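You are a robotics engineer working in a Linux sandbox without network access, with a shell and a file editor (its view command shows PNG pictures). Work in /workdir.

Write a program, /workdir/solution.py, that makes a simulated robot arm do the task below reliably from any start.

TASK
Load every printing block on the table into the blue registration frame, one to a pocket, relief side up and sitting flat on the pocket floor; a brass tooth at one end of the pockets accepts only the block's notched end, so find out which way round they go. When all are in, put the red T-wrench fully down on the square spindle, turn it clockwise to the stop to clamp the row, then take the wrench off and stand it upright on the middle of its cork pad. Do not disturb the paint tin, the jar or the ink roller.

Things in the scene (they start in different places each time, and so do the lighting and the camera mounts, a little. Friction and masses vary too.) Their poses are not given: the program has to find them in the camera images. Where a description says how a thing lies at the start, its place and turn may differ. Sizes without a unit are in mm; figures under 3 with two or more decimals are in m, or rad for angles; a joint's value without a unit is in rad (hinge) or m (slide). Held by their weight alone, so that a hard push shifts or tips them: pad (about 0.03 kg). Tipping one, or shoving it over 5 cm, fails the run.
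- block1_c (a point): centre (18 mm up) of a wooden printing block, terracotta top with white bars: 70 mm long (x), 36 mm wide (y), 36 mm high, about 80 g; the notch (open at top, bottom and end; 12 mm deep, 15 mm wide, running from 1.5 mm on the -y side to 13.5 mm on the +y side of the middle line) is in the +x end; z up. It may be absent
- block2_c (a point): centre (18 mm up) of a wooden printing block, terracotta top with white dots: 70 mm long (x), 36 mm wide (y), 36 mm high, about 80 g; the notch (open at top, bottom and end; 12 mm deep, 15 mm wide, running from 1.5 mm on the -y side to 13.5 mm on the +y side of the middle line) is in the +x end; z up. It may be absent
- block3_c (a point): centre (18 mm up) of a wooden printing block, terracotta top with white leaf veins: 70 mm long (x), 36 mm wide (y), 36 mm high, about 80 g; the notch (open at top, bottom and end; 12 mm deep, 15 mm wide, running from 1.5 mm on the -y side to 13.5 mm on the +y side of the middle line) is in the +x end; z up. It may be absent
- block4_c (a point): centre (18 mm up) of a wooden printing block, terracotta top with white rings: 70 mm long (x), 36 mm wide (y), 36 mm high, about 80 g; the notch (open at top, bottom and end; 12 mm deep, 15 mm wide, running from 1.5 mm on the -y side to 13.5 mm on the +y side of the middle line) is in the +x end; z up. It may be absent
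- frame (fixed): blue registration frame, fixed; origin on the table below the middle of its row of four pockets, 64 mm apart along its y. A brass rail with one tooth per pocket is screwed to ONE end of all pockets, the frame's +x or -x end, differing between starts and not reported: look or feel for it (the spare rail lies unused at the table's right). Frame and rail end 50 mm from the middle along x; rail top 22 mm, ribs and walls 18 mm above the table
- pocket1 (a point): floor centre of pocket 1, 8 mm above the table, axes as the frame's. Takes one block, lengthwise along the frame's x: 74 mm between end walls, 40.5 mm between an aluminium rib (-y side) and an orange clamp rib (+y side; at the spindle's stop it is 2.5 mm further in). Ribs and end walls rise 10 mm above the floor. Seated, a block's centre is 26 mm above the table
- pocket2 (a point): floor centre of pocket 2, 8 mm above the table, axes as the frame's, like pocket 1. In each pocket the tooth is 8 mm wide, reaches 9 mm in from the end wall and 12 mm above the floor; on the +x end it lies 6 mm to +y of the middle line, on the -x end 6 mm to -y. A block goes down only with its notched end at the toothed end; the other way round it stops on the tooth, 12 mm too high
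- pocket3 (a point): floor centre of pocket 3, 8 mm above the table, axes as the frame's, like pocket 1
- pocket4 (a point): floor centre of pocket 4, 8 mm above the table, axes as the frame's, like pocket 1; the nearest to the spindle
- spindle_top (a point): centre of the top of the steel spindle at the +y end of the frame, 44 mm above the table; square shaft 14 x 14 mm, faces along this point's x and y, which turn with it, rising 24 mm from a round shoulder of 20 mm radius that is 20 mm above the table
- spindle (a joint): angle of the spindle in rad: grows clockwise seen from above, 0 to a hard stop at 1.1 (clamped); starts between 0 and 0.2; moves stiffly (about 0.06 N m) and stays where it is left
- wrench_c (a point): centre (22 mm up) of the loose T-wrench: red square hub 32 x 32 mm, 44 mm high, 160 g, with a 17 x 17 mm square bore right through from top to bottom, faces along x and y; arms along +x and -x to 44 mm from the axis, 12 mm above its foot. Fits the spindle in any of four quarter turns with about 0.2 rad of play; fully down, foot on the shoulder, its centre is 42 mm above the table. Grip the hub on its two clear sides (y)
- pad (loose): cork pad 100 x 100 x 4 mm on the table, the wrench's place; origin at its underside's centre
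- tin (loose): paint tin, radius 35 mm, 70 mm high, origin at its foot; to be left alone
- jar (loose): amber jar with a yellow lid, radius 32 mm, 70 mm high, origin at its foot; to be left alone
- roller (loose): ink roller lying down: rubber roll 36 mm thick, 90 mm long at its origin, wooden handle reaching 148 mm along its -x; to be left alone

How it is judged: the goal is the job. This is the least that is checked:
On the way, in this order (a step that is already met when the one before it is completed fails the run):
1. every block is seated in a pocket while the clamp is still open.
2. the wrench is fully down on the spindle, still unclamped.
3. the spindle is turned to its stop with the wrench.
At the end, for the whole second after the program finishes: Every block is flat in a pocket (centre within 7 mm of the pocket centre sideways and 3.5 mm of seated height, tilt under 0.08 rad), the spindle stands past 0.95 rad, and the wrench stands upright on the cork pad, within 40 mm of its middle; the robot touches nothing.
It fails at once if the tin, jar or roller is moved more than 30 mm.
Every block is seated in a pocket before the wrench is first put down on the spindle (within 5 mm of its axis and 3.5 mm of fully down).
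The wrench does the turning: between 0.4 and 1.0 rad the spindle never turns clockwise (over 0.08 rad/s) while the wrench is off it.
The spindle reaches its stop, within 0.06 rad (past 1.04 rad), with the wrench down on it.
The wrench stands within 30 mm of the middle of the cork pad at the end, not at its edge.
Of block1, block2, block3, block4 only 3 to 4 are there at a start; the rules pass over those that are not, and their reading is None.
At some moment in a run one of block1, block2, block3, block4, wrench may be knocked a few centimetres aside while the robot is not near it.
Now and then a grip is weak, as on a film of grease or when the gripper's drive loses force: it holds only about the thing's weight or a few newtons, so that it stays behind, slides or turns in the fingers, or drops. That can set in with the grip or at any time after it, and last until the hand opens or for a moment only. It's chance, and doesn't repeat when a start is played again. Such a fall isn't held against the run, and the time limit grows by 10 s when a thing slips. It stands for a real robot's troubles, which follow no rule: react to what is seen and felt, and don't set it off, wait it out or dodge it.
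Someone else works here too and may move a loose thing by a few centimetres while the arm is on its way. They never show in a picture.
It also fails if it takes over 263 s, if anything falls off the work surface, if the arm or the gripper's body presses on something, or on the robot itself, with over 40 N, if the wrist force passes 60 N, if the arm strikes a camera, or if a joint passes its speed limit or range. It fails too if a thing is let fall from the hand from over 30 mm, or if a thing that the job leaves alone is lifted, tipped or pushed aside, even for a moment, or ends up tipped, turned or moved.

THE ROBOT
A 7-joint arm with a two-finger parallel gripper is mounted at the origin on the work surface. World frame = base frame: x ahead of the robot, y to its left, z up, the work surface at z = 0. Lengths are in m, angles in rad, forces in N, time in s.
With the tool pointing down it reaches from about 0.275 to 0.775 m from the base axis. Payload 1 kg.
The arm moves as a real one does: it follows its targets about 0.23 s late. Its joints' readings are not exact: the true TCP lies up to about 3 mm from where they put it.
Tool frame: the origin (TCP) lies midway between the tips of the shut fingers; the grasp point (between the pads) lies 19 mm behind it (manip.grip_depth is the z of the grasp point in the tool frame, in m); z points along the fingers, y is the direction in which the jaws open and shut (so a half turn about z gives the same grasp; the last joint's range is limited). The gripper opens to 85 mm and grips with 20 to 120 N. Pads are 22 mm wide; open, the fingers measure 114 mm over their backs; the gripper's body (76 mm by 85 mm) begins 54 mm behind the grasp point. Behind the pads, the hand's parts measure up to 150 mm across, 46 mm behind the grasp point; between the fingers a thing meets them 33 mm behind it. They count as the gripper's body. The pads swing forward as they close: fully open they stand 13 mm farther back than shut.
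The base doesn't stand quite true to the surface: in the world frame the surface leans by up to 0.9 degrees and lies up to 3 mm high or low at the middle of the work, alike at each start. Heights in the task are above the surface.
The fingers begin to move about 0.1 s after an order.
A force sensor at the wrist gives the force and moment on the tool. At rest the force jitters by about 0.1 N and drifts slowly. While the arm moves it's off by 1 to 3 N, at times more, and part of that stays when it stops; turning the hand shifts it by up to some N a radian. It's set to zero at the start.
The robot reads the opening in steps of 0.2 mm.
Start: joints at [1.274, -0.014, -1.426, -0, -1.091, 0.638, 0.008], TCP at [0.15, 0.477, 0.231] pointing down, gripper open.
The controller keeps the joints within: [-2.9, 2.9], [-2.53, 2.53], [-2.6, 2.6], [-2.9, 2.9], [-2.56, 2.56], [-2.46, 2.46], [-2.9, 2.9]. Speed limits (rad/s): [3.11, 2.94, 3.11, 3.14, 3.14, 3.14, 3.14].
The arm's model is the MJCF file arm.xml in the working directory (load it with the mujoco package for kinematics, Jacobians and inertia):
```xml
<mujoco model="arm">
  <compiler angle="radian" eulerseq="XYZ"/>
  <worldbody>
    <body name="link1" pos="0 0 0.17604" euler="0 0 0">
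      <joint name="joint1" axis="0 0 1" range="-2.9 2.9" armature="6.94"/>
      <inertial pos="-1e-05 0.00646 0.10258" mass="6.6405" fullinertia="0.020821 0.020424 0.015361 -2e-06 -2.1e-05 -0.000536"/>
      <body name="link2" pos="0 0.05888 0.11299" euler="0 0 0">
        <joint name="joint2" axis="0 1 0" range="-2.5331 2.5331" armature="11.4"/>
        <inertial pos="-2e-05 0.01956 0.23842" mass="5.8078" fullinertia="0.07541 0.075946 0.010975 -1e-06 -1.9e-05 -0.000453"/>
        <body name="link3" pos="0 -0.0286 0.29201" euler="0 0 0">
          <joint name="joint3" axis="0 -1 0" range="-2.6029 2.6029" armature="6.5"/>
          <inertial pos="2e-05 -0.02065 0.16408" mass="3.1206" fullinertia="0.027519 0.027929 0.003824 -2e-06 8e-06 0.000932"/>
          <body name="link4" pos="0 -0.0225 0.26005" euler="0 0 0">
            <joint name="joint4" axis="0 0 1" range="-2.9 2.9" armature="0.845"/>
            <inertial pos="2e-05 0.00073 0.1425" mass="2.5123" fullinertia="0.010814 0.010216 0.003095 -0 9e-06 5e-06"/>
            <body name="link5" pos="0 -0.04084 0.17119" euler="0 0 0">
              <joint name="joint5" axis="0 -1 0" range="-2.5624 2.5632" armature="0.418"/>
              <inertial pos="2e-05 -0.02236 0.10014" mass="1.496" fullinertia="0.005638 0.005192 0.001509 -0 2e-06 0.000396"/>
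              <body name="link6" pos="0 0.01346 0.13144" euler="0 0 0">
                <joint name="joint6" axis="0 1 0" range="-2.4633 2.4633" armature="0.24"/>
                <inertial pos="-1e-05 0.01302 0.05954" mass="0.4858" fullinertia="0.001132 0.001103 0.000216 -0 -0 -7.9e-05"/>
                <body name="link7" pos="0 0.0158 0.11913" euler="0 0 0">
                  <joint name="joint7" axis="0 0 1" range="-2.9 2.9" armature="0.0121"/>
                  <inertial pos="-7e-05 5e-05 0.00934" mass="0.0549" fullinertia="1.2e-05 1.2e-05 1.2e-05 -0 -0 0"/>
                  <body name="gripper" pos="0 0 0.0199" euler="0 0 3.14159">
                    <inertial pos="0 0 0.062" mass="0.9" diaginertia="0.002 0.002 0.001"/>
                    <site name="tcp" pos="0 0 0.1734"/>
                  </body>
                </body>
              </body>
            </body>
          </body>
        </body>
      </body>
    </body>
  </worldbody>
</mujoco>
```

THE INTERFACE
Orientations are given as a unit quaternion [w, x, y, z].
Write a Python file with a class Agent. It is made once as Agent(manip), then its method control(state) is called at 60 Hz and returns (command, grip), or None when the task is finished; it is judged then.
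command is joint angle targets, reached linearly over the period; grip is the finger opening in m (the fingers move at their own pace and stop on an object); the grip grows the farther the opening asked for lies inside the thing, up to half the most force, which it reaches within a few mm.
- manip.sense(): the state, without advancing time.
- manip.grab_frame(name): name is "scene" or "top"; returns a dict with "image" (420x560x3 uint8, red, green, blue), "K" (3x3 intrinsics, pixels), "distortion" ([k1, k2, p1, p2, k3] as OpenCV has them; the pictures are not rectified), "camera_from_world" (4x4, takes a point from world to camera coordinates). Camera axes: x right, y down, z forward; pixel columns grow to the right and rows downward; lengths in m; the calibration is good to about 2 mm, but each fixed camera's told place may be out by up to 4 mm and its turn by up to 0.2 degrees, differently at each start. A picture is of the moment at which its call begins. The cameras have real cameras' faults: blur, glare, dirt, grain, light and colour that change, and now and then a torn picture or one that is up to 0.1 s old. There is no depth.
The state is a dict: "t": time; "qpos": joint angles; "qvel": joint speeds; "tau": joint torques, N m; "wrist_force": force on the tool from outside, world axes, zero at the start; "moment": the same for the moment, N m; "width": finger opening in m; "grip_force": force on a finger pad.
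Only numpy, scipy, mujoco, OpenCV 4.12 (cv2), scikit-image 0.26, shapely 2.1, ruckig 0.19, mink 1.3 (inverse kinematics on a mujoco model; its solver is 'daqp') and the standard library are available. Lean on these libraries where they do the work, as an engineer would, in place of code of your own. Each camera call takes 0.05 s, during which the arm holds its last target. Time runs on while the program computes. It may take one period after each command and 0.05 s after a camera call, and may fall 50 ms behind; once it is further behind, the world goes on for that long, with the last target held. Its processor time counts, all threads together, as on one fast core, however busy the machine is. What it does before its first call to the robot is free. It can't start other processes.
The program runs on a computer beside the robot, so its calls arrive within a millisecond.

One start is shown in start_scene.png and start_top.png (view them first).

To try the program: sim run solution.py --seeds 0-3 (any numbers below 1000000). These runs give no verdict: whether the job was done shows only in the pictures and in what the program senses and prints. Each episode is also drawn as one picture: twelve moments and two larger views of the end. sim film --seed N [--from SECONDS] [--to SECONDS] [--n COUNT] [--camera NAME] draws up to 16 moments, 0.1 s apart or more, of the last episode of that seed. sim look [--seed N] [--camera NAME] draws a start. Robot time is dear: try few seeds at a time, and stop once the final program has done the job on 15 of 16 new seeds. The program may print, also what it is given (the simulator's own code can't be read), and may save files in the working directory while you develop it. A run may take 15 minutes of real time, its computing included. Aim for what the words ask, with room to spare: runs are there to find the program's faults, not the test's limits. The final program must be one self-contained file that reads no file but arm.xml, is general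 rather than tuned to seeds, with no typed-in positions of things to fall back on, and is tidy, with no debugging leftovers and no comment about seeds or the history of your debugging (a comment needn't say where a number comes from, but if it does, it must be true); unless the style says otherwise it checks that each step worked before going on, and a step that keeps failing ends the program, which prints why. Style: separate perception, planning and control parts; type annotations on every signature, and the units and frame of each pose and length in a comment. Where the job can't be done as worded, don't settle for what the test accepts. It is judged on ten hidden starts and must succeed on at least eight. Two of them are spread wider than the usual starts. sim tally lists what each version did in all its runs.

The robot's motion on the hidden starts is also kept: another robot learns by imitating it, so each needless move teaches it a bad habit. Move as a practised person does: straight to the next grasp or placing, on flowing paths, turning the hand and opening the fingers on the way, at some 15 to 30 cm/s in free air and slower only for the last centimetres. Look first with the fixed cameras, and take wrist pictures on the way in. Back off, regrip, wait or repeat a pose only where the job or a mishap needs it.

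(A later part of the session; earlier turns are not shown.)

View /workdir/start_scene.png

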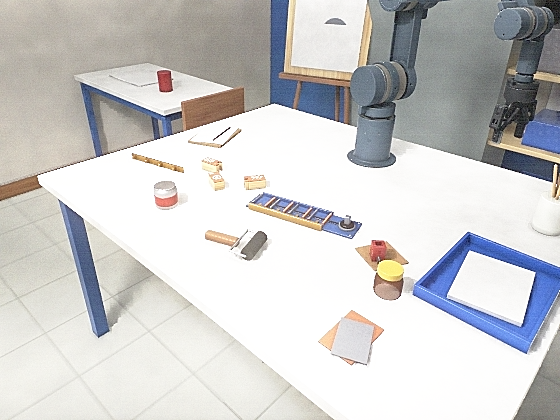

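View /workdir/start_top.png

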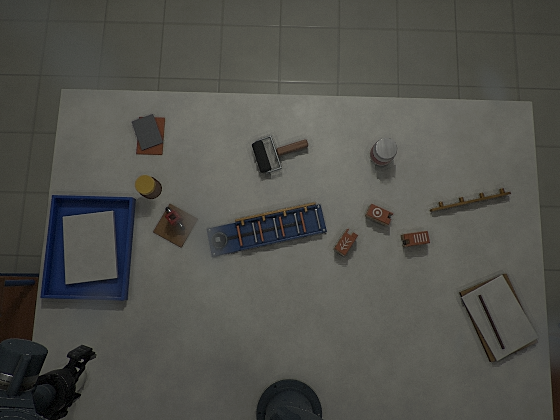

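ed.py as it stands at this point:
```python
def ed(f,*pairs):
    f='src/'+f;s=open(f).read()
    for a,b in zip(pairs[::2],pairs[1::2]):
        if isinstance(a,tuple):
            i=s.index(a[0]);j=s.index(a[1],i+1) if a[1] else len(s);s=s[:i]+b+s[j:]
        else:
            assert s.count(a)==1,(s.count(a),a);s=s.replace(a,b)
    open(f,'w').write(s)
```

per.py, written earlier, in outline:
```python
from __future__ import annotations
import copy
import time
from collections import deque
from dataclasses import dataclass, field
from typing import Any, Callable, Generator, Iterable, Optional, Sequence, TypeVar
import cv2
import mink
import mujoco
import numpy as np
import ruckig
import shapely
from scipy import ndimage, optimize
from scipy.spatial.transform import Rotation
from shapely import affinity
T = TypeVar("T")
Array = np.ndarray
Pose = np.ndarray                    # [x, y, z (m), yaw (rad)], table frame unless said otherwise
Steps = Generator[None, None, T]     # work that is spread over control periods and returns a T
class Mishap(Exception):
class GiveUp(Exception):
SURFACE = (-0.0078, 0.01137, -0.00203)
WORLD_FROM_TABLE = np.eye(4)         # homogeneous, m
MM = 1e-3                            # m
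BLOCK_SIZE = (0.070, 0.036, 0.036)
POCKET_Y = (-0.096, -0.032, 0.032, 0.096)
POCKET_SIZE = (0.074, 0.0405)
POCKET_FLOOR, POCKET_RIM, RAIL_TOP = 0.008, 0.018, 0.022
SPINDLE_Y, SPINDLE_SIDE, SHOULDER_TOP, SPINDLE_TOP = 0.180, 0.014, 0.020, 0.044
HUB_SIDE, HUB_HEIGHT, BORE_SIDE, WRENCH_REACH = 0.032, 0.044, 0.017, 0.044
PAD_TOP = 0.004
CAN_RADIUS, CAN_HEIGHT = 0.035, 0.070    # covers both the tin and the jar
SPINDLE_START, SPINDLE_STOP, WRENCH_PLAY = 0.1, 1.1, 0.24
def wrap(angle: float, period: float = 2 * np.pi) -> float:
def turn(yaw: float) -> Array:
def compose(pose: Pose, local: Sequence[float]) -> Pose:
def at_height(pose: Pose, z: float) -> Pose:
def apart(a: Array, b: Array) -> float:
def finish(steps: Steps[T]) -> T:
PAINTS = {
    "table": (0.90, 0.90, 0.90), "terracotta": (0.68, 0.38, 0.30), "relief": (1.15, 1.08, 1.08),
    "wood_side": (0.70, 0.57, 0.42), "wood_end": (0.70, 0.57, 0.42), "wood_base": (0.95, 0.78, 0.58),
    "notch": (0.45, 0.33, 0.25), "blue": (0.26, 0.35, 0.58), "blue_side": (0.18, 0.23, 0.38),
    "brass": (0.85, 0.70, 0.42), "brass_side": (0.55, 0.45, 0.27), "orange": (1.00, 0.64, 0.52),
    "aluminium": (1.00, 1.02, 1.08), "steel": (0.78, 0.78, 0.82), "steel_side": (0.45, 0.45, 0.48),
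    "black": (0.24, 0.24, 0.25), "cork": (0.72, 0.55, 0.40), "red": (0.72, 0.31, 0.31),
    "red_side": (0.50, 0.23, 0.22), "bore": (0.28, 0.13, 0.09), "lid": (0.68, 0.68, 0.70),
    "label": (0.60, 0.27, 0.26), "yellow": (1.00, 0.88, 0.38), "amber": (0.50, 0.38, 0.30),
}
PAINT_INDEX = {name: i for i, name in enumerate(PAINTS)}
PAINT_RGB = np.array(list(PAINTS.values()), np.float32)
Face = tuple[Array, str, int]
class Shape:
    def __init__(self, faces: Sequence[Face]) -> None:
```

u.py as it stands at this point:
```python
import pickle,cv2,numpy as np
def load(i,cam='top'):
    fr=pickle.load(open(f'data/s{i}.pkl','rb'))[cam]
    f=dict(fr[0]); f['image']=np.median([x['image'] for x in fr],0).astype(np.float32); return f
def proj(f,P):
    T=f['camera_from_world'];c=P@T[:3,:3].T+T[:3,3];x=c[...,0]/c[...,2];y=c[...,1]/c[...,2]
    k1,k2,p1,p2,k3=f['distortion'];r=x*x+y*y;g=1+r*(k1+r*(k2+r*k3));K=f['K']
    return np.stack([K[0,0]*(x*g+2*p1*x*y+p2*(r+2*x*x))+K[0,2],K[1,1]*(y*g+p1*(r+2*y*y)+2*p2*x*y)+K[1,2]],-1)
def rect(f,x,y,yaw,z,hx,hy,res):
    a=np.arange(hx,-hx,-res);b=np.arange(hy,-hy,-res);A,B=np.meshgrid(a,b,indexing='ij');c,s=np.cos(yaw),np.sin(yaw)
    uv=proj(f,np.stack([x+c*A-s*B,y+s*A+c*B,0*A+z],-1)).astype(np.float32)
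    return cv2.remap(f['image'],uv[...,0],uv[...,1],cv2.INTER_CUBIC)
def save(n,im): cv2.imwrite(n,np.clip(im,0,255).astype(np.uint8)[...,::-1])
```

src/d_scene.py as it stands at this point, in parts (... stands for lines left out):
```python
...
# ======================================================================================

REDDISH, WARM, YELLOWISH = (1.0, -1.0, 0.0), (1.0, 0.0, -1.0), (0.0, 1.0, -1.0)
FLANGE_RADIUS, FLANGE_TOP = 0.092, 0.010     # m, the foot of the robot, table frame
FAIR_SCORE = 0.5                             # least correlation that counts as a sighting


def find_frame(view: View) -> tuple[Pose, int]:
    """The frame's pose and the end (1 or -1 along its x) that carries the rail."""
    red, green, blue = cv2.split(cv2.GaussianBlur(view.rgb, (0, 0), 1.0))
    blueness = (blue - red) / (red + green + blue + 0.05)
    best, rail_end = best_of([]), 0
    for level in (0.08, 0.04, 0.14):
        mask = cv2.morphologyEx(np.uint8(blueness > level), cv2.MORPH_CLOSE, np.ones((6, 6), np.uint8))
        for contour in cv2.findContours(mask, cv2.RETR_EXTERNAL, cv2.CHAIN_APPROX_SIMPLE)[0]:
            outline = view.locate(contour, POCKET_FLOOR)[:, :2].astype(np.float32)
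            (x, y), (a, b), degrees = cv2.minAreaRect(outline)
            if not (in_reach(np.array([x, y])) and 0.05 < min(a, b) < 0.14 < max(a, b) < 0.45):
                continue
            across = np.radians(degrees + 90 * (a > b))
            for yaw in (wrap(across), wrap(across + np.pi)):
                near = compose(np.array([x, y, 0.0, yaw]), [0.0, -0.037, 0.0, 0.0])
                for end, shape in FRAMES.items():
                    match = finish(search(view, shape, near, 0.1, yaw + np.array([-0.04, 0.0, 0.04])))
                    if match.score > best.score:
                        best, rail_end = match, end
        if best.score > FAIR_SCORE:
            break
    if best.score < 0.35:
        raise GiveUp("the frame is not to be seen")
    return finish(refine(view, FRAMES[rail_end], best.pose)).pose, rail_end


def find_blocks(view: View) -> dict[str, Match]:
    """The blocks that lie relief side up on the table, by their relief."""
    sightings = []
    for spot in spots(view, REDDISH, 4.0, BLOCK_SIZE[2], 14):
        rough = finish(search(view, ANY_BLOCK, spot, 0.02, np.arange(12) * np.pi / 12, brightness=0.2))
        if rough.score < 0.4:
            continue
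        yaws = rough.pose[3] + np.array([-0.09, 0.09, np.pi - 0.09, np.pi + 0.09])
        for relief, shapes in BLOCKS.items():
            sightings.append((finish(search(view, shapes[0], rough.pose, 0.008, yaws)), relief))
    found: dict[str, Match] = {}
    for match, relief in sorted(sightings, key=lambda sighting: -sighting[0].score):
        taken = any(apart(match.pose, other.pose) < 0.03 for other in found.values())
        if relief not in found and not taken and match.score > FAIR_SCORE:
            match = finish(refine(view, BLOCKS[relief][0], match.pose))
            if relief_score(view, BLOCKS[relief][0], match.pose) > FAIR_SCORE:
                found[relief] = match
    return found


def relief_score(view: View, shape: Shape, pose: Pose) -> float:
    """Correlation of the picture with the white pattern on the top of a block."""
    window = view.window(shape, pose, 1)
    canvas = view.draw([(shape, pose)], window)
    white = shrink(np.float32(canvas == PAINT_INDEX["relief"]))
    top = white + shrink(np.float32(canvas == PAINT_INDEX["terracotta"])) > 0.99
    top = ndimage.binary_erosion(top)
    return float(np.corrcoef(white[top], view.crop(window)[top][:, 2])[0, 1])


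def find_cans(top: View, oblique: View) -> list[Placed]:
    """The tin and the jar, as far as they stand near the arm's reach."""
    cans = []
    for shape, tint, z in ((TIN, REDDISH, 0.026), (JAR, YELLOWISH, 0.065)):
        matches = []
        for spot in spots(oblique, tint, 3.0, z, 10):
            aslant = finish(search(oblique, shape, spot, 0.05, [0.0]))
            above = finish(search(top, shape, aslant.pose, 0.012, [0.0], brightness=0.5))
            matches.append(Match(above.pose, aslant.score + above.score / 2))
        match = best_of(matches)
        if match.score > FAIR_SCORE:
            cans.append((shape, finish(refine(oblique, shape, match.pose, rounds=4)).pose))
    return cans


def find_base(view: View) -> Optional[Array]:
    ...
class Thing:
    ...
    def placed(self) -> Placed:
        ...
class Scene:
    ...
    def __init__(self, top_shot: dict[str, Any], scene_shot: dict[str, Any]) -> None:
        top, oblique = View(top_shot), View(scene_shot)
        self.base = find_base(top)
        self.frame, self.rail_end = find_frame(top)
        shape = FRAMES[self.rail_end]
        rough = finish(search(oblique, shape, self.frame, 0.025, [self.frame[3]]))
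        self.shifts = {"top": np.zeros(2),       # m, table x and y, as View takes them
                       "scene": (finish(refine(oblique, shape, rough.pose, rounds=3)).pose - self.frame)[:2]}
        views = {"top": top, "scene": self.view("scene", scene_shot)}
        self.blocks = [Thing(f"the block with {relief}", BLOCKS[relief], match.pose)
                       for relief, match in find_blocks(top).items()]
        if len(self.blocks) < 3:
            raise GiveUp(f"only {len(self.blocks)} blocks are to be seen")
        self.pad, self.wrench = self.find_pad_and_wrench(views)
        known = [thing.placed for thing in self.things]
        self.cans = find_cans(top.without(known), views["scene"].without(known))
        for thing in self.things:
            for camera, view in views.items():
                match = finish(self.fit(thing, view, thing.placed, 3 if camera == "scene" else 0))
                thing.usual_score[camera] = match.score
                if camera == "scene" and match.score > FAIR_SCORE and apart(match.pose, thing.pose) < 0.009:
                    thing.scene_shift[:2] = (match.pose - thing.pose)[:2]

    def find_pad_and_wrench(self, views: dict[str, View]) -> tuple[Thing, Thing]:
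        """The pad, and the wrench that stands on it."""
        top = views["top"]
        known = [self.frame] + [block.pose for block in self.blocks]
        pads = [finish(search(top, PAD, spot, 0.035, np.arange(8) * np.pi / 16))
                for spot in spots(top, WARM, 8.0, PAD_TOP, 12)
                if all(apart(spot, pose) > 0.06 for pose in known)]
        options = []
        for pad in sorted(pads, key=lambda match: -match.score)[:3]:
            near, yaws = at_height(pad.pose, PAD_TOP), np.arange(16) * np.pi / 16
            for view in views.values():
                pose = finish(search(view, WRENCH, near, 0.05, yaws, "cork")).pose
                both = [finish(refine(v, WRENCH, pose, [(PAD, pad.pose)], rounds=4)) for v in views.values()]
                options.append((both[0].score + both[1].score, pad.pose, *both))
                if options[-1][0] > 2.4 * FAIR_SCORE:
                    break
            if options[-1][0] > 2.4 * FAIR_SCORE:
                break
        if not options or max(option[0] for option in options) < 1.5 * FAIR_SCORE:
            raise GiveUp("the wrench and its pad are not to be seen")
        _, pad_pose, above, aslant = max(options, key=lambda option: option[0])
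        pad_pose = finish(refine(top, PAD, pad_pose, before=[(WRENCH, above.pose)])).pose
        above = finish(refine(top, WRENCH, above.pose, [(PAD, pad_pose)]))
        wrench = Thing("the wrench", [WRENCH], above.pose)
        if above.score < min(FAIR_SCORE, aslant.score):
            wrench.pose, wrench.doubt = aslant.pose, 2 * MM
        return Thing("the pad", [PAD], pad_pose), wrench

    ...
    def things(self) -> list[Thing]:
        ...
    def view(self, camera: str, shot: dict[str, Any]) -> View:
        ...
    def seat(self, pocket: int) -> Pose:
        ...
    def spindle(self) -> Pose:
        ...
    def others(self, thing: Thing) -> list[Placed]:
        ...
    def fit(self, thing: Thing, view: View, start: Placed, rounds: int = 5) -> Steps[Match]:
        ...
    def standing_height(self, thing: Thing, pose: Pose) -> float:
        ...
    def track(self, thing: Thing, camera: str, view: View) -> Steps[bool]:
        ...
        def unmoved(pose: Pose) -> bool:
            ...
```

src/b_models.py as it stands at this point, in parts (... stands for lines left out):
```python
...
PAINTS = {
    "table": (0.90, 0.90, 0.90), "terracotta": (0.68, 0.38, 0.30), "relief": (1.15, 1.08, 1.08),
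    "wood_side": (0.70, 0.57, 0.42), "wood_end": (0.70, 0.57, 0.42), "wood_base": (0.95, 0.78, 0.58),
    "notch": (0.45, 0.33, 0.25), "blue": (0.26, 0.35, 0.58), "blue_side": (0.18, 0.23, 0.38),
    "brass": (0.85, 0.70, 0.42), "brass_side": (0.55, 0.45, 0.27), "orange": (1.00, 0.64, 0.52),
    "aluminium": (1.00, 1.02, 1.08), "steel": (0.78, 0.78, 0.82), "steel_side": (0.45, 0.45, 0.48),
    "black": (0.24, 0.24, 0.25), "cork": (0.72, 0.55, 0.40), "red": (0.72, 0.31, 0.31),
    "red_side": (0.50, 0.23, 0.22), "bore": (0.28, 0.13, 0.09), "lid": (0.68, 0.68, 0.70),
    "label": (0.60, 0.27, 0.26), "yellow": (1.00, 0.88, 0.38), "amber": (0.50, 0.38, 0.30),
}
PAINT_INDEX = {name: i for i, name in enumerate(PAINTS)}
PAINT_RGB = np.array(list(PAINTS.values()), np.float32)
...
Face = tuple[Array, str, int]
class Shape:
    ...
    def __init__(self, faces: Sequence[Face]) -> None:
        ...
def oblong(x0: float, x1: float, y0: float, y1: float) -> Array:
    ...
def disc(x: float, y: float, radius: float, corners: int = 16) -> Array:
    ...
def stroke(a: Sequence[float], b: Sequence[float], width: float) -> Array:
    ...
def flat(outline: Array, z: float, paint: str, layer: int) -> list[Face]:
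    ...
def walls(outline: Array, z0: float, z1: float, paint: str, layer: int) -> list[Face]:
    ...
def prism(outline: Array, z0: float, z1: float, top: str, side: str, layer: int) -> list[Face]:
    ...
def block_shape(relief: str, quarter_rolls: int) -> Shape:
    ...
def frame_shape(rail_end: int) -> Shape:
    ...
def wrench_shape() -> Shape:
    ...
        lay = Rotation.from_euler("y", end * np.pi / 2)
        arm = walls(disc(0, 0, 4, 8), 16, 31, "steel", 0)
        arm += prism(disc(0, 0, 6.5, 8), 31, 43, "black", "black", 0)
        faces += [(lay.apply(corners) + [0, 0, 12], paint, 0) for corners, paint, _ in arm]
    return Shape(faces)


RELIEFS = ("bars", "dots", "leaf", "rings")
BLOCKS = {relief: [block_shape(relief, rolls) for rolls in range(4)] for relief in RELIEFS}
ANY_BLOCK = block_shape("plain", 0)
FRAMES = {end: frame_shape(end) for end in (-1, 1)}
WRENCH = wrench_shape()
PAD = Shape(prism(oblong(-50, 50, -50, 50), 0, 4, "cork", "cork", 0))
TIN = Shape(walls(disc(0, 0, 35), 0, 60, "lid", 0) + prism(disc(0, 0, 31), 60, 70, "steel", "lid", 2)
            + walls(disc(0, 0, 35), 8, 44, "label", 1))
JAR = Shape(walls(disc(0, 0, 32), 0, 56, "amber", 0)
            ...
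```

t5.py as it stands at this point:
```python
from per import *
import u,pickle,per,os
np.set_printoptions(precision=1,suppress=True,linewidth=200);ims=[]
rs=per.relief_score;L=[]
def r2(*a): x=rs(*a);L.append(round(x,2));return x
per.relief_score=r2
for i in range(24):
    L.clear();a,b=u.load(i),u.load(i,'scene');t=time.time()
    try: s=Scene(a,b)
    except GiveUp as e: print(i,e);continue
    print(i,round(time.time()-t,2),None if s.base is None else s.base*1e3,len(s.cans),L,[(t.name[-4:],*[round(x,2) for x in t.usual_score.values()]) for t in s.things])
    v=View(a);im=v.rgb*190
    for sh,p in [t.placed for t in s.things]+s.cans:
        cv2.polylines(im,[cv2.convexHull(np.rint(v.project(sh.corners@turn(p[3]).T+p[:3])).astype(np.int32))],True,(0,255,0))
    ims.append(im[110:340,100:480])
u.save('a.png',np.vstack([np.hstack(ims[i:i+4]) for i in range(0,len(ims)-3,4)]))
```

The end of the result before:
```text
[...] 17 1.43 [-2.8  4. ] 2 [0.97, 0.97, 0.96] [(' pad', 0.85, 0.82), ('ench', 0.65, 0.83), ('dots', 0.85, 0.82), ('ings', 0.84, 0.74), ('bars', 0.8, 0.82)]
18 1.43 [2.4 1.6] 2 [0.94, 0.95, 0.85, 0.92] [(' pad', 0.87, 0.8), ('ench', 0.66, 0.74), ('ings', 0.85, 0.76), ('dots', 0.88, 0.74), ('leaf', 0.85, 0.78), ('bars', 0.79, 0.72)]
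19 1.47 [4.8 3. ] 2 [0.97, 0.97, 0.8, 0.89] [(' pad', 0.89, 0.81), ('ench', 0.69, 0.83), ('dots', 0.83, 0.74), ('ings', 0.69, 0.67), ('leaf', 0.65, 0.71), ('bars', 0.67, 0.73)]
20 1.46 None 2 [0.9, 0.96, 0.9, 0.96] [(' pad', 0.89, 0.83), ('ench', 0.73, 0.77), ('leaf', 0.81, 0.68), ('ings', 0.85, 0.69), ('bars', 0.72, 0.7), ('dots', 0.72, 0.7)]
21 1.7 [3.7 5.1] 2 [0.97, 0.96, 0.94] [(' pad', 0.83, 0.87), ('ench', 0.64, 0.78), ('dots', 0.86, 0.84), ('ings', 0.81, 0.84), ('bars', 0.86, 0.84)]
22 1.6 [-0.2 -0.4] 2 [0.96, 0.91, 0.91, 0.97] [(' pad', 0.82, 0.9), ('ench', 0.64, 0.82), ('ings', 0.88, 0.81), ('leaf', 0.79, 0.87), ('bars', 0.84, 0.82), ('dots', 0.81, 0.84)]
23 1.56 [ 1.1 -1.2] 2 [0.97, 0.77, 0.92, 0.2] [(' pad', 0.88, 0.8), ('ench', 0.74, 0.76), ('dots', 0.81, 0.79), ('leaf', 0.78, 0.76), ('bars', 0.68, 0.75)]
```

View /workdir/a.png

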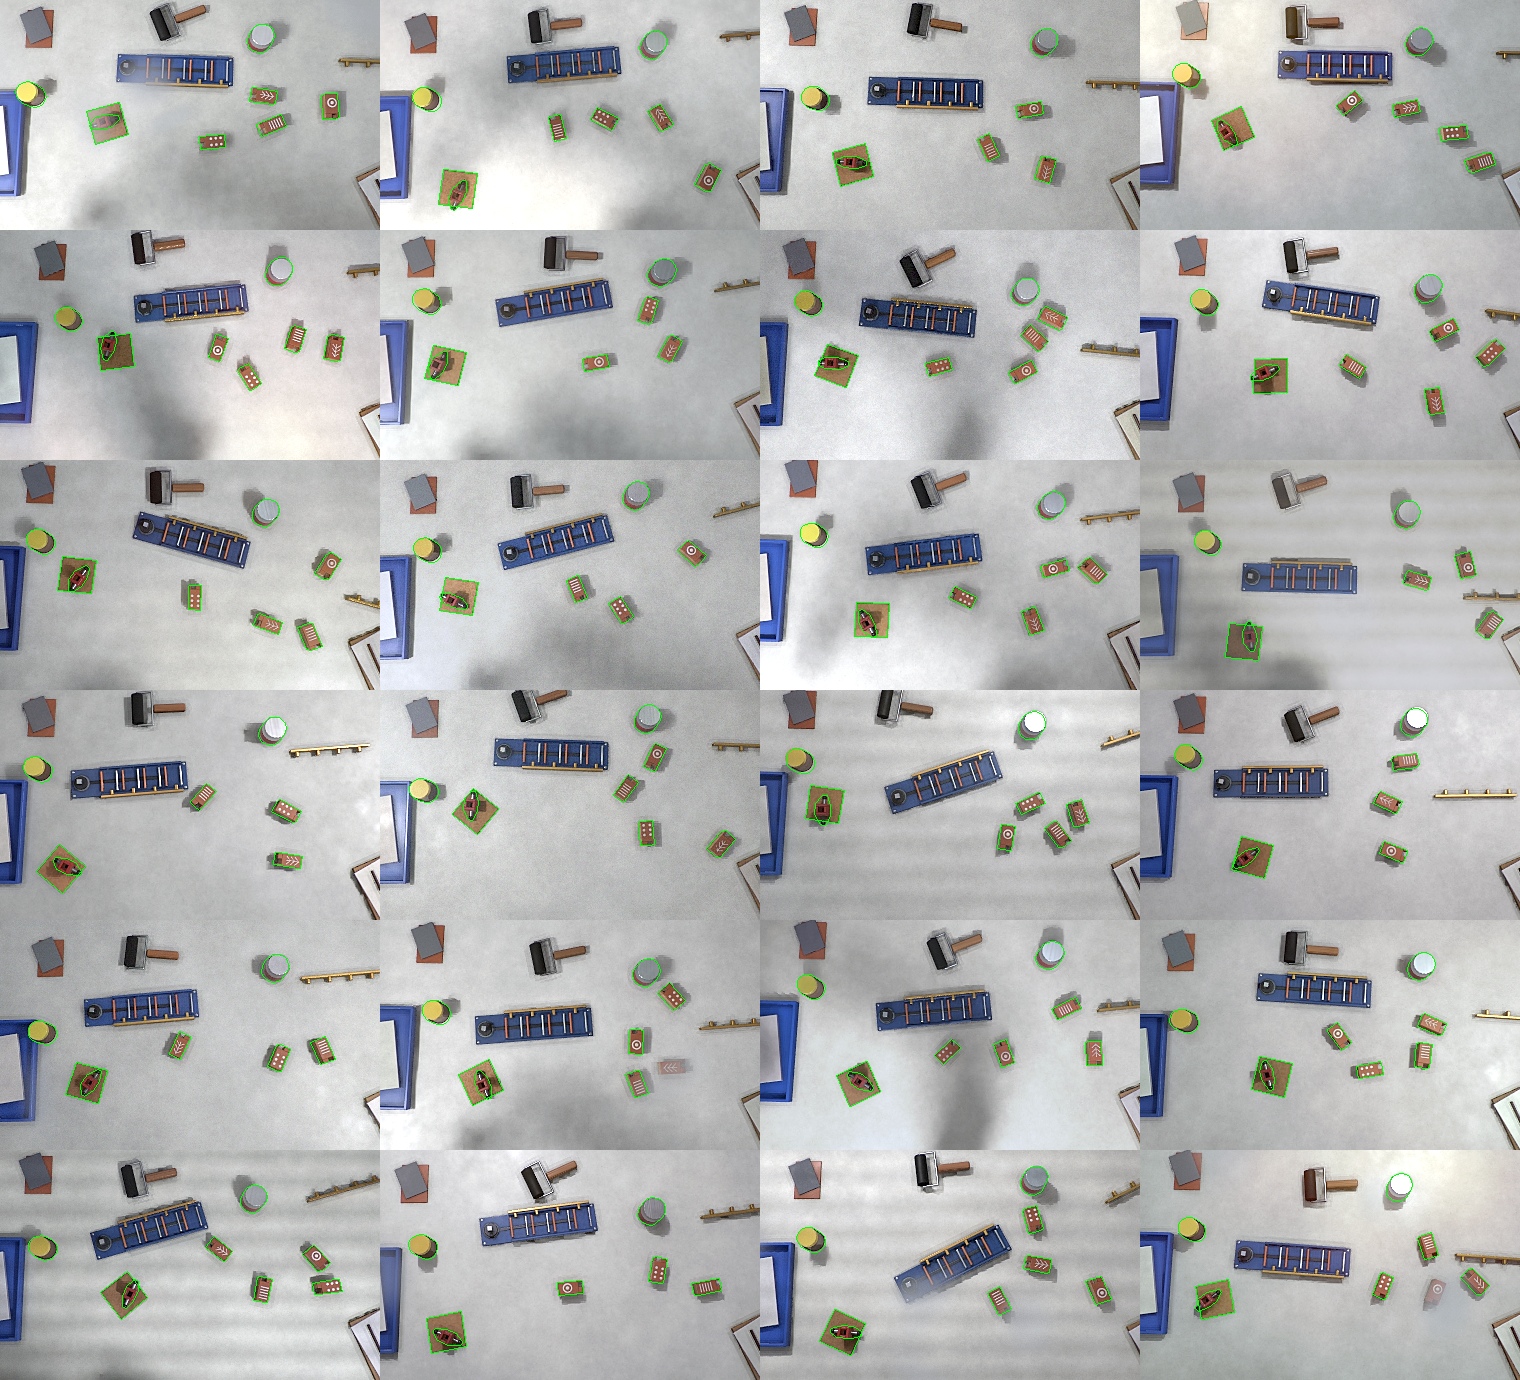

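```bash
cd /workdir; export OMP_NUM_THREADS=1
python - <<'E'
from ed import ed
ed('d_scene.py',('def find_blocks','def relief_score'),'''def find_blocks(top: View, oblique: View, known: Sequence[Placed]) -> dict[str, Pose]:
    """Poses of the blocks that lie relief side up on the table, by their relief.

    Each camera in turn proposes what it has left unexplained, since dirt may veil a block in one."""
    found: dict[str, Pose] = {}
    for view, z in ((top, BLOCK_SIZE[2]), (oblique, 0.025)):
        rest = view.without([*known, *((ANY_BLOCK, pose) for pose in found.values())])
        for spot in spots(rest, REDDISH, 3.5, z, 12 - len(found)):
            if len(found) == len(RELIEFS):
                return found
            if any(apart(spot, pose) < 0.03 for pose in found.values()):
                continue
            rough = finish(search(rest, ANY_BLOCK, spot, 0.025, np.arange(12) * np.pi / 12, brightness=0.3))
            if rough.score < 0.4 or any(apart(rough.pose, pose) < 0.03 for pose in found.values()):
                continue
            relief, match = identify(top, oblique, rough.pose, [r for r in RELIEFS if r not in found])
            if match.score > 0.6:
                found[relief] = match.pose
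    return found


def identify(top: View, oblique: View, near: Pose, reliefs: Sequence[str]) -> tuple[str, Match]:
    """Which block lies near a pose, and which way round; the score is that of its relief."""
    guesses = [(relief, finish(search(top, BLOCKS[relief][0], near, 0.008,
                                      near[3] + flip + np.array([-0.15, 0.0, 0.15]))))
               for relief in reliefs for flip in (0.0, np.pi)]
    guesses.sort(key=lambda guess: -guess[1].score - relief_score(top, BLOCKS[guess[0]][0], guess[1].pose))
    options = []
    for relief, guess in guesses[:3]:
        shape = BLOCKS[relief][0]
        above = finish(refine(top, shape, guess.pose))
        aslant = finish(search(oblique, shape, above.pose, 0.006, [above.pose[3]]))
        pattern = relief_score(top, shape, above.pose)
        options.append((pattern + above.score + aslant.score, relief, Match(above.pose, pattern)))
        if not 1.3 < options[0][0] < 2.3:
            break
    return max(options, key=lambda option: option[0])[1:]


''','''BLOCKS[relief], match.pose)
                       for relief, match in find_blocks(top).items()]''','''BLOCKS[relief], pose)
                       for relief, pose in find_blocks(top, views["scene"], known).items()]''',
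'''        self.pad, self.wrench = self.find_pad_and_wrench(views)
        known = [thing.placed for thing in self.things]
''','''        known += [block.placed for block in self.blocks]
''','''        self.blocks = [Thing''','''        self.pad, self.wrench = self.find_pad_and_wrench(views)
        known = [(shape, self.frame), self.pad.placed, self.wrench.placed]
        self.blocks = [Thing''','''        known = [self.frame] + [block.pose for block in self.blocks]\n''','','''spots(top, WARM, 8.0, PAD_TOP, 12)
                if all(apart(spot, pose) > 0.06 for pose in known)]''','''spots(top, WARM, 10.0, PAD_TOP, 8)]''','np.pi / 16))\n                for spot','np.pi / 16, brightness=0.3))\n                for spot',
'[0.0], brightness=0.5','[0.0], brightness=0.1')
E
cat src/[abcd]_*.py > per.py; python t5.py | cut -c1-75; cat > t6.py <<'E'
from per import *
import u,sys
np.set_printoptions(precision=1,suppress=True,linewidth=200);rng=np.random.default_rng(int(sys.argv[1]))
for i in range(24):
    a,b=u.load(i),u.load(i,'scene');s=Scene(a,b);t=s.things[rng.integers(1,len(s.things))];f=a if sys.argv[1]!='3' else b
    c=View(f).project(t.pose[None,:3]+[0,0,.03])[0]+rng.normal(0,6,2);Y,X=np.mgrid[:420,:560];al=(.75*np.exp(-((X-c[0])**2+(Y-c[1])**2)/2/16**2))[...,None]
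    im=f['image'];f['image']=(im*(1-al)+al*(cv2.GaussianBlur(im,(0,0),14)+rng.normal(0,1,im.shape))).astype(np.float32)
    try: s2=Scene(a,b)
    except GiveUp as e: print(i,t.name,e);continue
    t2=[x for x in s2.things if x.name==t.name]
    if len(s2.things)!=len(s.things): print(i,t.name,'COUNT');continue
    d=t2[0].pose-t.pose;d[3]=wrap(d[3],np.pi if t is s.wrench else 2*np.pi)
    if np.hypot(*d[:2])>.0015 or abs(d[3])>.08: print(i,t.name,d*1e3)
    if len(s.cans)!=len(s2.cans) or max(apart(x[1],y[1]) for x,y in zip(s.cans,s2.cans))>.006: print(i,'cans')
E
for k in 0 1 2 3; do python t6.py $k > o$k & done; wait; tail -n 30 o?
```

View /workdir/a.png

```text
0 1.49 [5.  2.2] 2 [-0.14, -0.06, 0.16, 0.14, -0.28, -0.2, -0.19, -0.13, 0.
1 1.14 [-1.4  6.6] 2 [-0.08, 0.03, 0.15, 0.18, -0.29, 0.03, -0.14, 0.1, 0.1
2 1.55 [6.  0.4] 2 [0.18, 0.17, 0.02, 0.12, 0.46, 0.39, 0.82, 0.17, 0.95, 0
3 1.04 [ 1.3 -2.2] 2 [0.26, 0.13, -0.03, 0.18, 0.37, 0.27, 0.93, 0.13, 0.96
4 1.19 [-1.4  1. ] 2 [0.06, 0.22, 0.1, 0.2, 0.06, 0.8, 0.25, 0.26, 0.9, -0.
5 1.62 [0.7 2. ] 2 [0.22, 0.08, 0.9, 0.43, 0.09, 0.06, 0.06, 0.19, 0.97, -0
6 1.23 [-0.1 -2.6] 2 [0.03, -0.02, 0.1, 0.11, 0.08, -0.23, -0.03, -0.16, 0.
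7 1.19 [-0.2 -2.5] 2 [0.12, 0.05, 0.24, -0.04, 0.4, -0.0, 0.9, 0.13, 0.96, 
8 1.23 [ 1.9 -0.4] 2 [-0.03, -0.16, 0.2, 0.08, -0.14, -0.23, -0.04, -0.21, 
9 1.62 [6.4 2.5] 2 [0.0, -0.02, 0.17, 0.19, 0.01, -0.25, -0.09, -0.11, 0.13
10 1.24 [2.  0.8] 2 [-0.16, -0.15, 0.13, 0.11, -0.29, -0.24, -0.16, -0.2, 0
11 1.71 [-2.8 -1.4] 2 [-0.02, -0.05, 0.17, 0.12, 0.05, -0.22, 0.04, -0.11, 
12 1.8 [2.5 4.1] 2 [-0.03, -0.19, 0.26, 0.03, -0.15, -0.23, -0.08, -0.11, 0
13 1.13 [3.4 0.8] 2 [0.24, 0.1, 0.12, 0.19, 0.43, 0.28, 0.95, 0.15, 0.96, -
14 1.26 [-1.6  2.2] 2 [-0.04, -0.14, 0.24, 0.1, -0.13, -0.18, -0.04, -0.15,
15 1.67 [0.2 2.2] 2 [0.05, -0.14, 0.16, 0.1, -0.04, -0.32, -0.03, -0.2, 0.0
16 1.91 [-0.6 -2.1] 2 [0.06, -0.07, 0.2, 0.05, -0.18, -0.22, -0.03, -0.08, 
17 1.76 [-2.8  4. ] 2 [-0.04, -0.08, 0.16, 0.06, -0.19, -0.22, -0.13, -0.14
18 1.17 [2.4 1.6] 2 [0.16, 0.0, 0.02, 0.18, 0.41, 0.21, 0.93, 0.05, 0.95, -
19 1.27 [4.8 3. ] 2 [-0.04, -0.1, 0.22, 0.04, -0.13, -0.23, -0.04, -0.21, 0
20 1.18 None 2 [-0.1, -0.11, 0.18, 0.0, -0.17, -0.16, -0.13, -0.14, 0.1, 0.
21 1.79 [3.7 5.1] 2 [0.09, 0.18, 0.4, 0.88, 0.08, 0.01, -0.05, 0.12, 0.97, 
22 1.38 [-0.2 -0.4] 2 [0.0, 0.18, 0.6, 0.65, 0.16, 0.19, 0.04, 0.22, 0.97, 
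23 1.85 [ 1.1 -1.2] 2 [0.18, 0.25, -0.04, 0.03, 0.24, 0.32, 0.14, 0.18, 0.3
==> o0 <==
3 the block with bars COUNT
8 the block with leaf COUNT
11 the block with bars [  1.2   1.4   0.  -26.1]
14 the block with bars COUNT
20 the block with leaf COUNT

==> o1 <==
3 the block with dots COUNT
4 the block with dots [ 12.3   6.6   0.  -34.1]
12 the block with leaf only 2 blocks are to be seen
16 the block with dots only 2 blocks are to be seen
20 the block with bars COUNT

==> o2 <==
3 the block with bars COUNT
8 the block with leaf COUNT
12 the block with leaf only 2 blocks are to be seen
14 the block with bars COUNT
16 the block with bars only 2 blocks are to be seen
20 the block with leaf COUNT

==> o3 <==
17 the block with leaf COUNT
23 the block with rings COUNT
```

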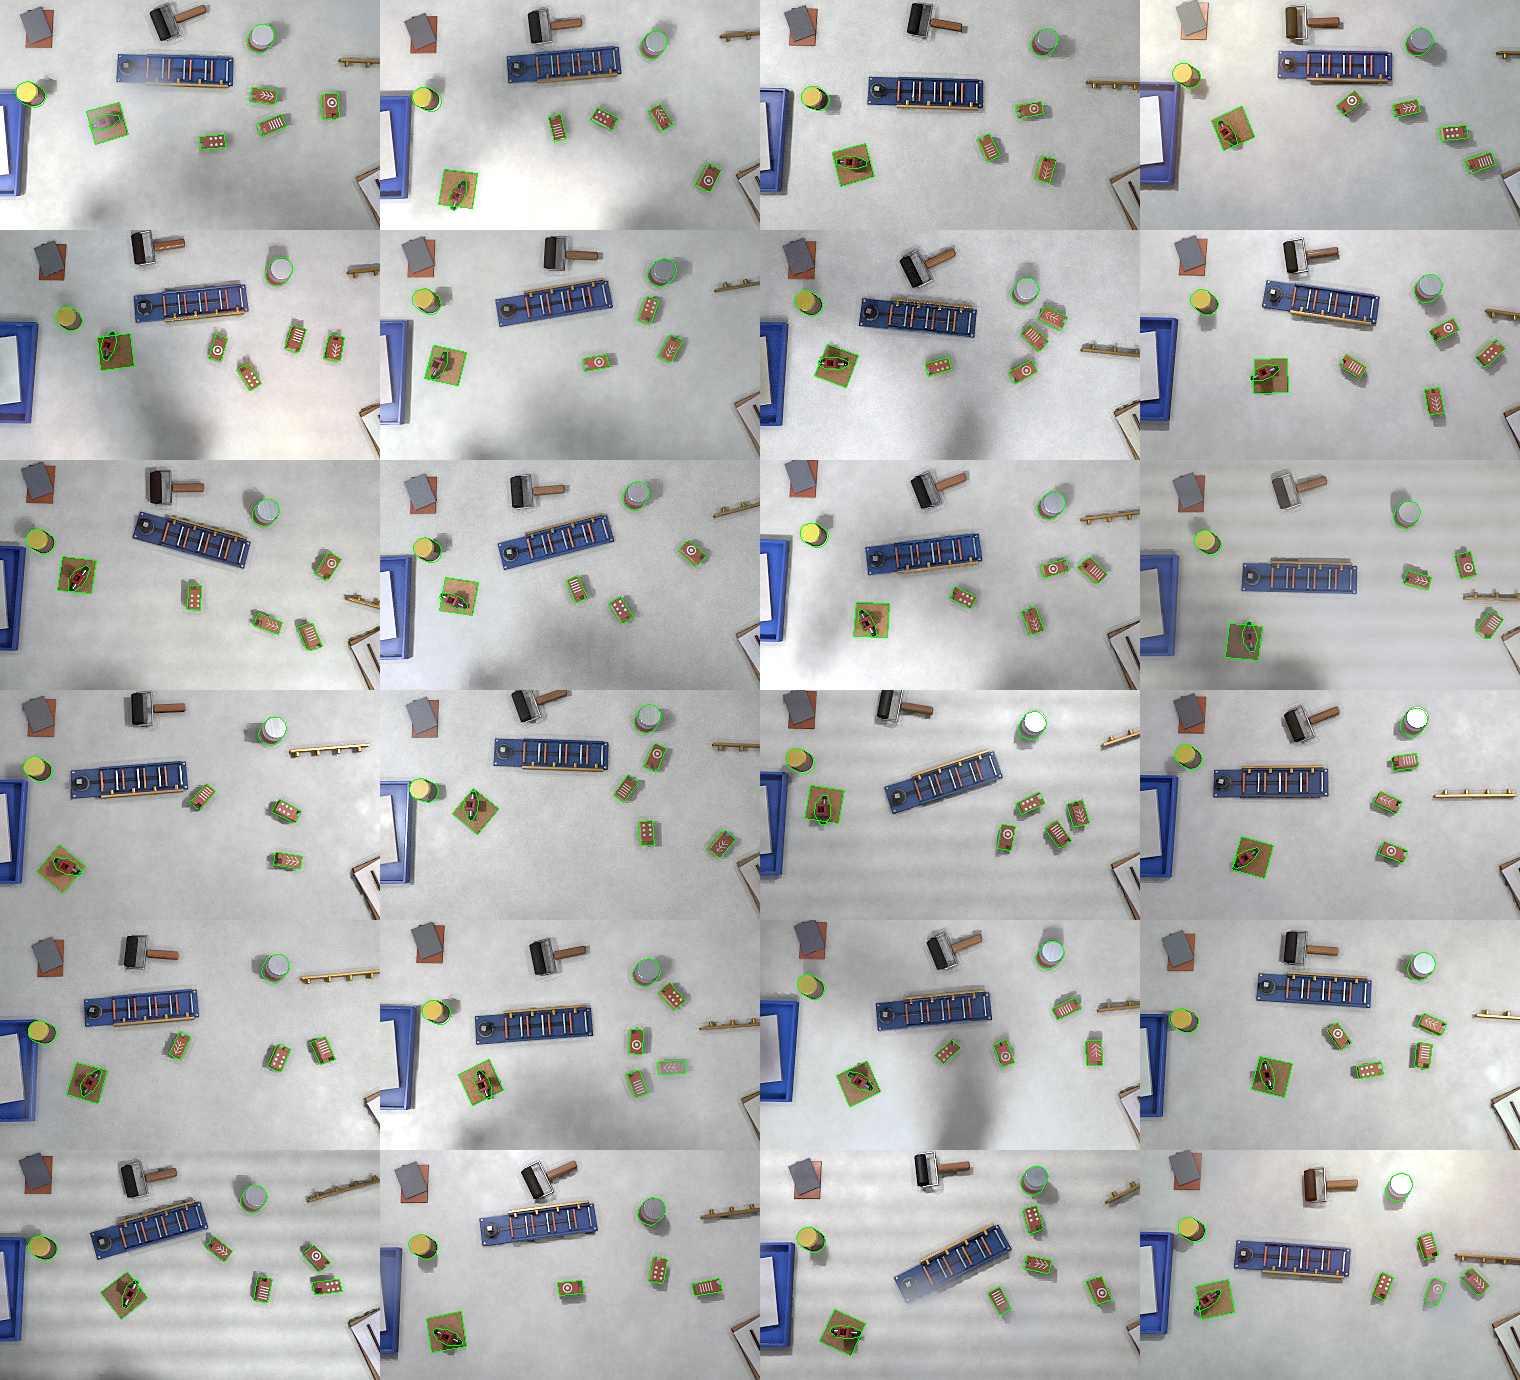

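```bash
cd /workdir; export OMP_NUM_THREADS=1
python - <<'E'
from ed import ed
ed('b_models.py','RELIEFS = (','''def relief_picture(block: Shape) -> Array:
    """A block's white pattern at one pixel per mm: x from -32 to 19 mm, y from -15 to 15 mm."""
    canvas = np.zeros((31 * 4, 52 * 4), np.float32)
    for i in np.argsort(block.layers):
        if block.layers[i] > 2:
            outline = block.corners[block.starts[i]:block.starts[i + 1], :2] / MM + [32.5, 15.5]
            cv2.fillPoly(canvas, [np.int32(outline * 4)], float(block.paints[i] == PAINT_INDEX["relief"]))
    return cv2.GaussianBlur(cv2.resize(canvas, (52, 31), interpolation=cv2.INTER_AREA), (0, 0), 1.0)


RELIEFS = (''','ANY_BLOCK =','RELIEF_PICTURES = {relief: relief_picture(shapes[0]) for relief, shapes in BLOCKS.items()}\nANY_BLOCK =')
ed('d_scene.py',('def identify','def find_cans'),'''def match_relief(view: View, relief: str, near: Pose, reach: int, turns: Iterable[float]) -> Match:
    """Best match of a block's white pattern alone, up to `reach` (mm) and some turns (rad) from a pose."""
    size = (52 + 2 * reach, 31 + 2 * reach)
    corners = oblong(0, size[0] - 1, 0, size[1] - 1)
    own = np.c_[(corners - [32 + reach, 15 + reach]) * MM, np.full(4, BLOCK_SIZE[2])]    # m, own frame
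    matches = []
    for angle in turns:
        pose = near + [0.0, 0.0, 0.0, angle]
        pixels = view.project(own @ turn(pose[3]).T + pose[:3])
        warp = cv2.getPerspectiveTransform(np.float32(pixels), np.float32(corners))
        patch = cv2.warpPerspective(view.contrast, warp, size)[..., 2]
        _, score, _, (u, v) = cv2.minMaxLoc(
            cv2.matchTemplate(patch, RELIEF_PICTURES[relief], cv2.TM_CCOEFF_NORMED))
        matches.append(Match(compose(pose, [(u - reach) * MM, (v - reach) * MM, 0.0, 0.0]), score))
    return best_of(matches)


def identify(top: View, oblique: View, near: Pose, reliefs: Sequence[str]) -> Optional[tuple[str, Pose]]:
    """The relief and the exact pose of the block that lies near a pose, either way round, if one does."""
    guesses = [(relief, match_relief(top, relief, near, 12, flip + np.arange(-4, 5) * 0.08))
               for relief in reliefs for flip in (0.0, np.pi)]
    least = max(CLEAR_RELIEF, max(guess.score for _, guess in guesses) - 0.15)
    options = []
    for relief, guess in guesses:
        if guess.score > least:
            shape = BLOCKS[relief][0]
            above = finish(refine(top, shape, guess.pose))
            pose = above.pose if apart(above.pose, guess.pose) < 0.004 else guess.pose
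            aslant = finish(search(oblique, shape, pose, 0.006, [pose[3]]))
            options.append((guess.score + above.score + aslant.score, relief, pose))
    return max(options, key=lambda option: option[0])[1:] if options else None


''',('            relief, match = identify','    return found\n\n'),'''            sighting = identify(top, oblique, rough.pose, [r for r in RELIEFS if r not in found])
            if sighting:
                found[sighting[0]] = sighting[1]
''','\n\ndef find_frame','CLEAR_RELIEF = 0.72                          # least correlation that identifies a relief\n\n\ndef find_frame')
E
cat src/[abcd]_*.py > per.py; sed -i 's/per.relief_score/per.match_relief/; s/L.append(round(x,2))/L.append(round(x.score,2))/; s/len(s.cans),L,/len(s.blocks),s.cans[0][1]*1e3,sorted(L)[::-1][:11],/' t5.py; python t5.py | cut -c1-130
for k in 0 1 2 3; do python t6.py $k > o$k & done; wait; tail -n 30 o?; python -c "
import u,cv2;u.save('a.png',cv2.resize(u.load(23,'scene')['image'][120:300,80:440],None,fx=3,fy=3))"
```

View /workdir/a.png

```text
0 1.52 [5.  2.2] 4 [ 760.6 -221.     0.   -39.6] [0.96, 0.96, 0.91, 0.9, 0.63, 0.62, 0.49, 0.43, 0.34, 0.31, 0.31] [(' pad', 0.78,
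1 1.14 [-1.4  6.6] 4 [ 738.9 -253.2    0.    35.8] [0.96, 0.96, 0.89, 0.89, 0.63, 0.58, 0.53, 0.51, 0.4, 0.38, 0.37] [(' pad', 0.8
2 1.35 [6.  0.4] 3 [ 763.8 -293.3    0.   -15.2] [0.94, 0.92, 0.87, 0.62, 0.51, 0.44, 0.41, 0.39, 0.34, 0.34, 0.34] [(' pad', 0.88
3 1.04 [ 1.3 -2.2] 4 [ 739.7 -245.6    0.    14.2] [0.96, 0.95, 0.93, 0.9, 0.88, 0.62, 0.5, 0.4, 0.36, 0.34, 0.32] [(' pad', 0.89,
4 1.17 [-1.4  1. ] 4 [ 762.8 -259.     0.    87. ] [0.95, 0.95, 0.91, 0.87, 0.64, 0.62, 0.6, 0.44, 0.4, 0.37, 0.35] [(' pad', 0.93
5 1.43 [0.7 2. ] 3 [ 738.2 -285.6    0.   -14.6] [0.96, 0.96, 0.87, 0.64, 0.5, 0.48, 0.4, 0.39, 0.37, 0.34, 0.32] [(' pad', 0.87, 
6 1.16 [-0.1 -2.6] 4 [ 697.8 -232.8    0.    -7.3] [0.96, 0.94, 0.94, 0.84, 0.66, 0.63, 0.5, 0.42, 0.4, 0.37, 0.31] [(' pad', 0.87
7 1.16 [-0.2 -2.5] 4 [ 705.  -271.7    0.    41. ] [0.97, 0.96, 0.95, 0.91, 0.65, 0.61, 0.51, 0.4, 0.38, 0.37, 0.32] [(' pad', 0.8
8 1.13 [ 1.9 -0.4] 4 [ 724.2 -239.     0.     2.1] [0.96, 0.95, 0.89, 0.89, 0.66, 0.59, 0.52, 0.47, 0.38, 0.37, 0.31] [(' pad', 0.
9 1.43 [6.4 2.5] 3 [ 776.3 -209.3    0.   -17.2] [0.97, 0.96, 0.91, 0.62, 0.6, 0.5, 0.46, 0.32, 0.32, 0.31, 0.31] [(' pad', 0.85, 
10 1.14 [2.  0.8] 4 [ 728.8 -315.4    0.     7.2] [0.96, 0.95, 0.93, 0.92, 0.88, 0.62, 0.61, 0.51, 0.43, 0.4, 0.35] [(' pad', 0.85
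11 1.59 [-2.8 -1.4] 3 [ 710.8 -221.6    0.    20.1] [0.96, 0.93, 0.88, 0.62, 0.5, 0.4, 0.36, 0.35, 0.31, 0.31, 0.31] [(' pad', 0.8
12 1.48 [2.5 4.1] 3 [ 756.3 -255.1    0.    18.4] [0.95, 0.93, 0.87, 0.63, 0.61, 0.5, 0.44, 0.38, 0.37, 0.36, 0.35] [(' pad', 0.85
13 1.04 [3.4 0.8] 4 [ 784.8 -234.4    0.   -29.2] [0.96, 0.96, 0.92, 0.88, 0.63, 0.59, 0.51, 0.45, 0.39, 0.38, 0.32] [(' pad', 0.8
14 1.2 [-1.6  2.2] 4 [ 754.2 -248.2    0.   -14.4] [0.97, 0.96, 0.92, 0.85, 0.59, 0.58, 0.51, 0.41, 0.35, 0.33, 0.32] [(' pad', 0.
15 1.36 [0.2 2.2] 3 [ 774.7 -235.7    0.    50.2] [0.96, 0.9, 0.87, 0.51, 0.5, 0.5, 0.38, 0.37, 0.35, 0.34, 0.32] [(' pad', 0.93, 
16 1.49 [-0.6 -2.1] 3 [ 737.  -250.6    0.    39.7] [0.96, 0.9, 0.88, 0.63, 0.59, 0.48, 0.41, 0.37, 0.36, 0.36, 0.36] [(' pad', 0.
17 1.4 [-2.8  4. ] 4 [ 709.  -202.9    0.   -48.8] [0.96, 0.96, 0.88, 0.85, 0.63, 0.56, 0.51, 0.45, 0.43, 0.36, 0.34] [(' pad', 0.
18 1.11 [2.4 1.6] 4 [ 755.7 -282.1    0.     0.6] [0.95, 0.95, 0.91, 0.86, 0.59, 0.53, 0.5, 0.39, 0.34, 0.31, 0.31] [(' pad', 0.87
19 1.09 [4.8 3. ] 4 [ 748.2 -284.1    0.   -18.6] [0.97, 0.97, 0.88, 0.85, 0.61, 0.59, 0.49, 0.44, 0.4, 0.37, 0.33] [(' pad', 0.89
20 1.12 None 4 [ 719.6 -210.4    0.   -50.5] [0.96, 0.95, 0.9, 0.86, 0.72, 0.63, 0.62, 0.55, 0.41, 0.36, 0.35] [(' pad', 0.89, 0.8
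21 1.52 [3.7 5.1] 3 [ 700.7 -260.3    0.    74.2] [0.97, 0.96, 0.93, 0.91, 0.91, 0.62, 0.43, 0.39, 0.37, 0.37, 0.36] [(' pad', 0.8
22 1.35 [-0.2 -0.4] 4 [ 777.6 -241.2    0.    76.2] [0.97, 0.96, 0.89, 0.87, 0.79, 0.65, 0.49, 0.41, 0.38, 0.37, 0.36] [(' pad', 0
23 1.48 [ 1.1 -1.2] 4 [ 754.6 -210.     0.     1.7] [0.95, 0.92, 0.88, 0.79, 0.6, 0.55, 0.47, 0.42, 0.4, 0.4, 0.39] [(' pad', 0.88
==> o0 <==
3 the block with bars COUNT
8 the block with leaf COUNT
14 the block with bars COUNT
20 the block with leaf COUNT

==> o1 <==
3 the block with dots COUNT
4 the block with dots COUNT
16 the block with dots only 2 blocks are to be seen
20 the block with bars COUNT

==> o2 <==
3 the block with bars COUNT
8 the block with leaf COUNT
14 the block with bars COUNT
16 the block with bars only 2 blocks are to be seen
20 the block with leaf COUNT

==> o3 <==
17 the block with leaf COUNT
23 the block with rings COUNT
```

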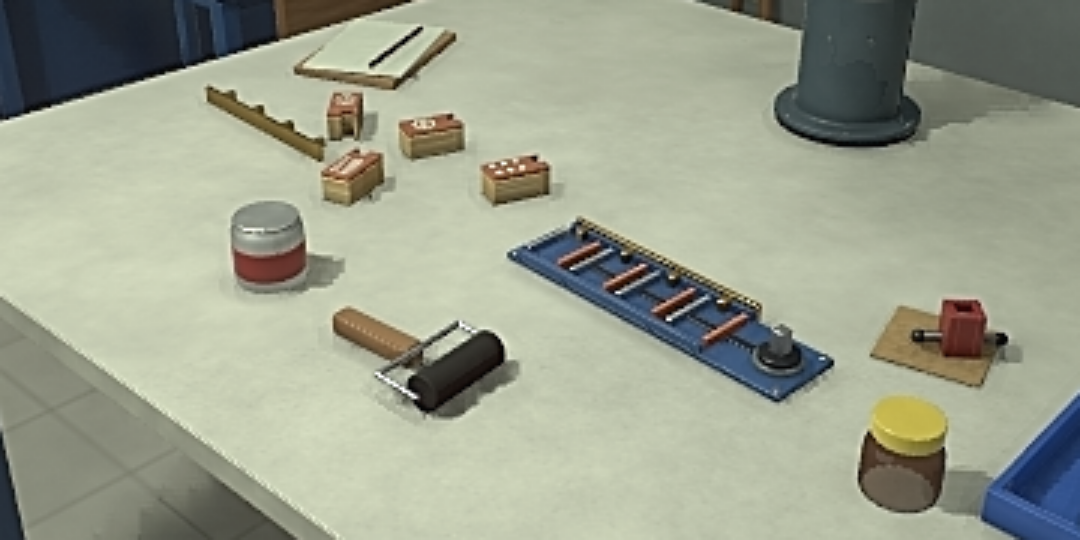

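```bash
cd /workdir; export OMP_NUM_THREADS=1; cat > t7.py <<'E'
from per import *
import u,sys
np.set_printoptions(precision=1,suppress=True,linewidth=200);rng=np.random.default_rng(0)
for i,n in[(3,'bars'),(8,'leaf'),(14,'bars'),(20,'leaf'),(16,'dots'),(4,'dots')]:
    a,b=u.load(i),u.load(i,'scene');s=Scene(a,b);t=[x for x in s.things if n in x.name][0];f=a
    c=View(f).project(t.pose[None,:3]+[0,0,.03])[0]+rng.normal(0,6,2);Y,X=np.mgrid[:420,:560];al=(.75*np.exp(-((X-c[0])**2+(Y-c[1])**2)/2/16**2))[...,None]
    im=f['image'];f['image']=(im*(1-al)+al*(cv2.GaussianBlur(im,(0,0),14)+rng.normal(0,1,im.shape))).astype(np.float32)
    for v,z in((View(a),.036),(s.view('scene',b),.025)):
        r=v.without([x.placed for x in s.things if x is not t]+[(FRAMES[1],s.frame)]);sp=spots(r,REDDISH,3.5,z,30);k=np.argmin([apart(p,t.pose) for p in sp])
        m=finish(search(r,ANY_BLOCK,sp[k],.025,np.arange(12)*np.pi/12,brightness=.3));print(i,k,len(sp),round(apart(sp[k],t.pose),3),round(m.score,2),(m.pose-t.pose)*1e3)
    print(match_relief(View(a),n,t.pose,5,[0]).score)
E
python t7.py
```

```text
3 26 30 0.023 0.61 [  0.3   2.2   0.  -73. ]
3 16 25 0.013 0.65 [  6.2   4.4   0.  -73. ]
0.9193859696388245
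8 28 30 0.022 0.71 [-0.9 -0.5  0.  76. ]
8 5 23 0.032 0.65 [13.9 14.1  0.  76. ]
0.7855535745620728
14 4 30 0.098 0.15 [   68.    -65.6     0.  -3525.8]
14 12 25 0.007 0.62 [    4.4     3.9     0.  -3264. ]
0.9217207431793213
20 13 30 0.016 0.67 [  0.5  -2.5   0.  138.5]
20 9 28 0.014 0.58 [  6.    4.9   0.  138.5]
0.7464484572410583
16 10 30 0.023 0.58 [  -11.1     5.2     0.  -3219.2]
16 11 17 0.008 0.59 [    3.2     2.6     0.  -3219.2]
0.9169095754623413
4 14 30 0.118 0.2 [  72.   118.8    0.  -554.7]
4 6 22 0.002 0.69 [ 13.2   9.2   0.  -31.1]
0.9119183421134949
```

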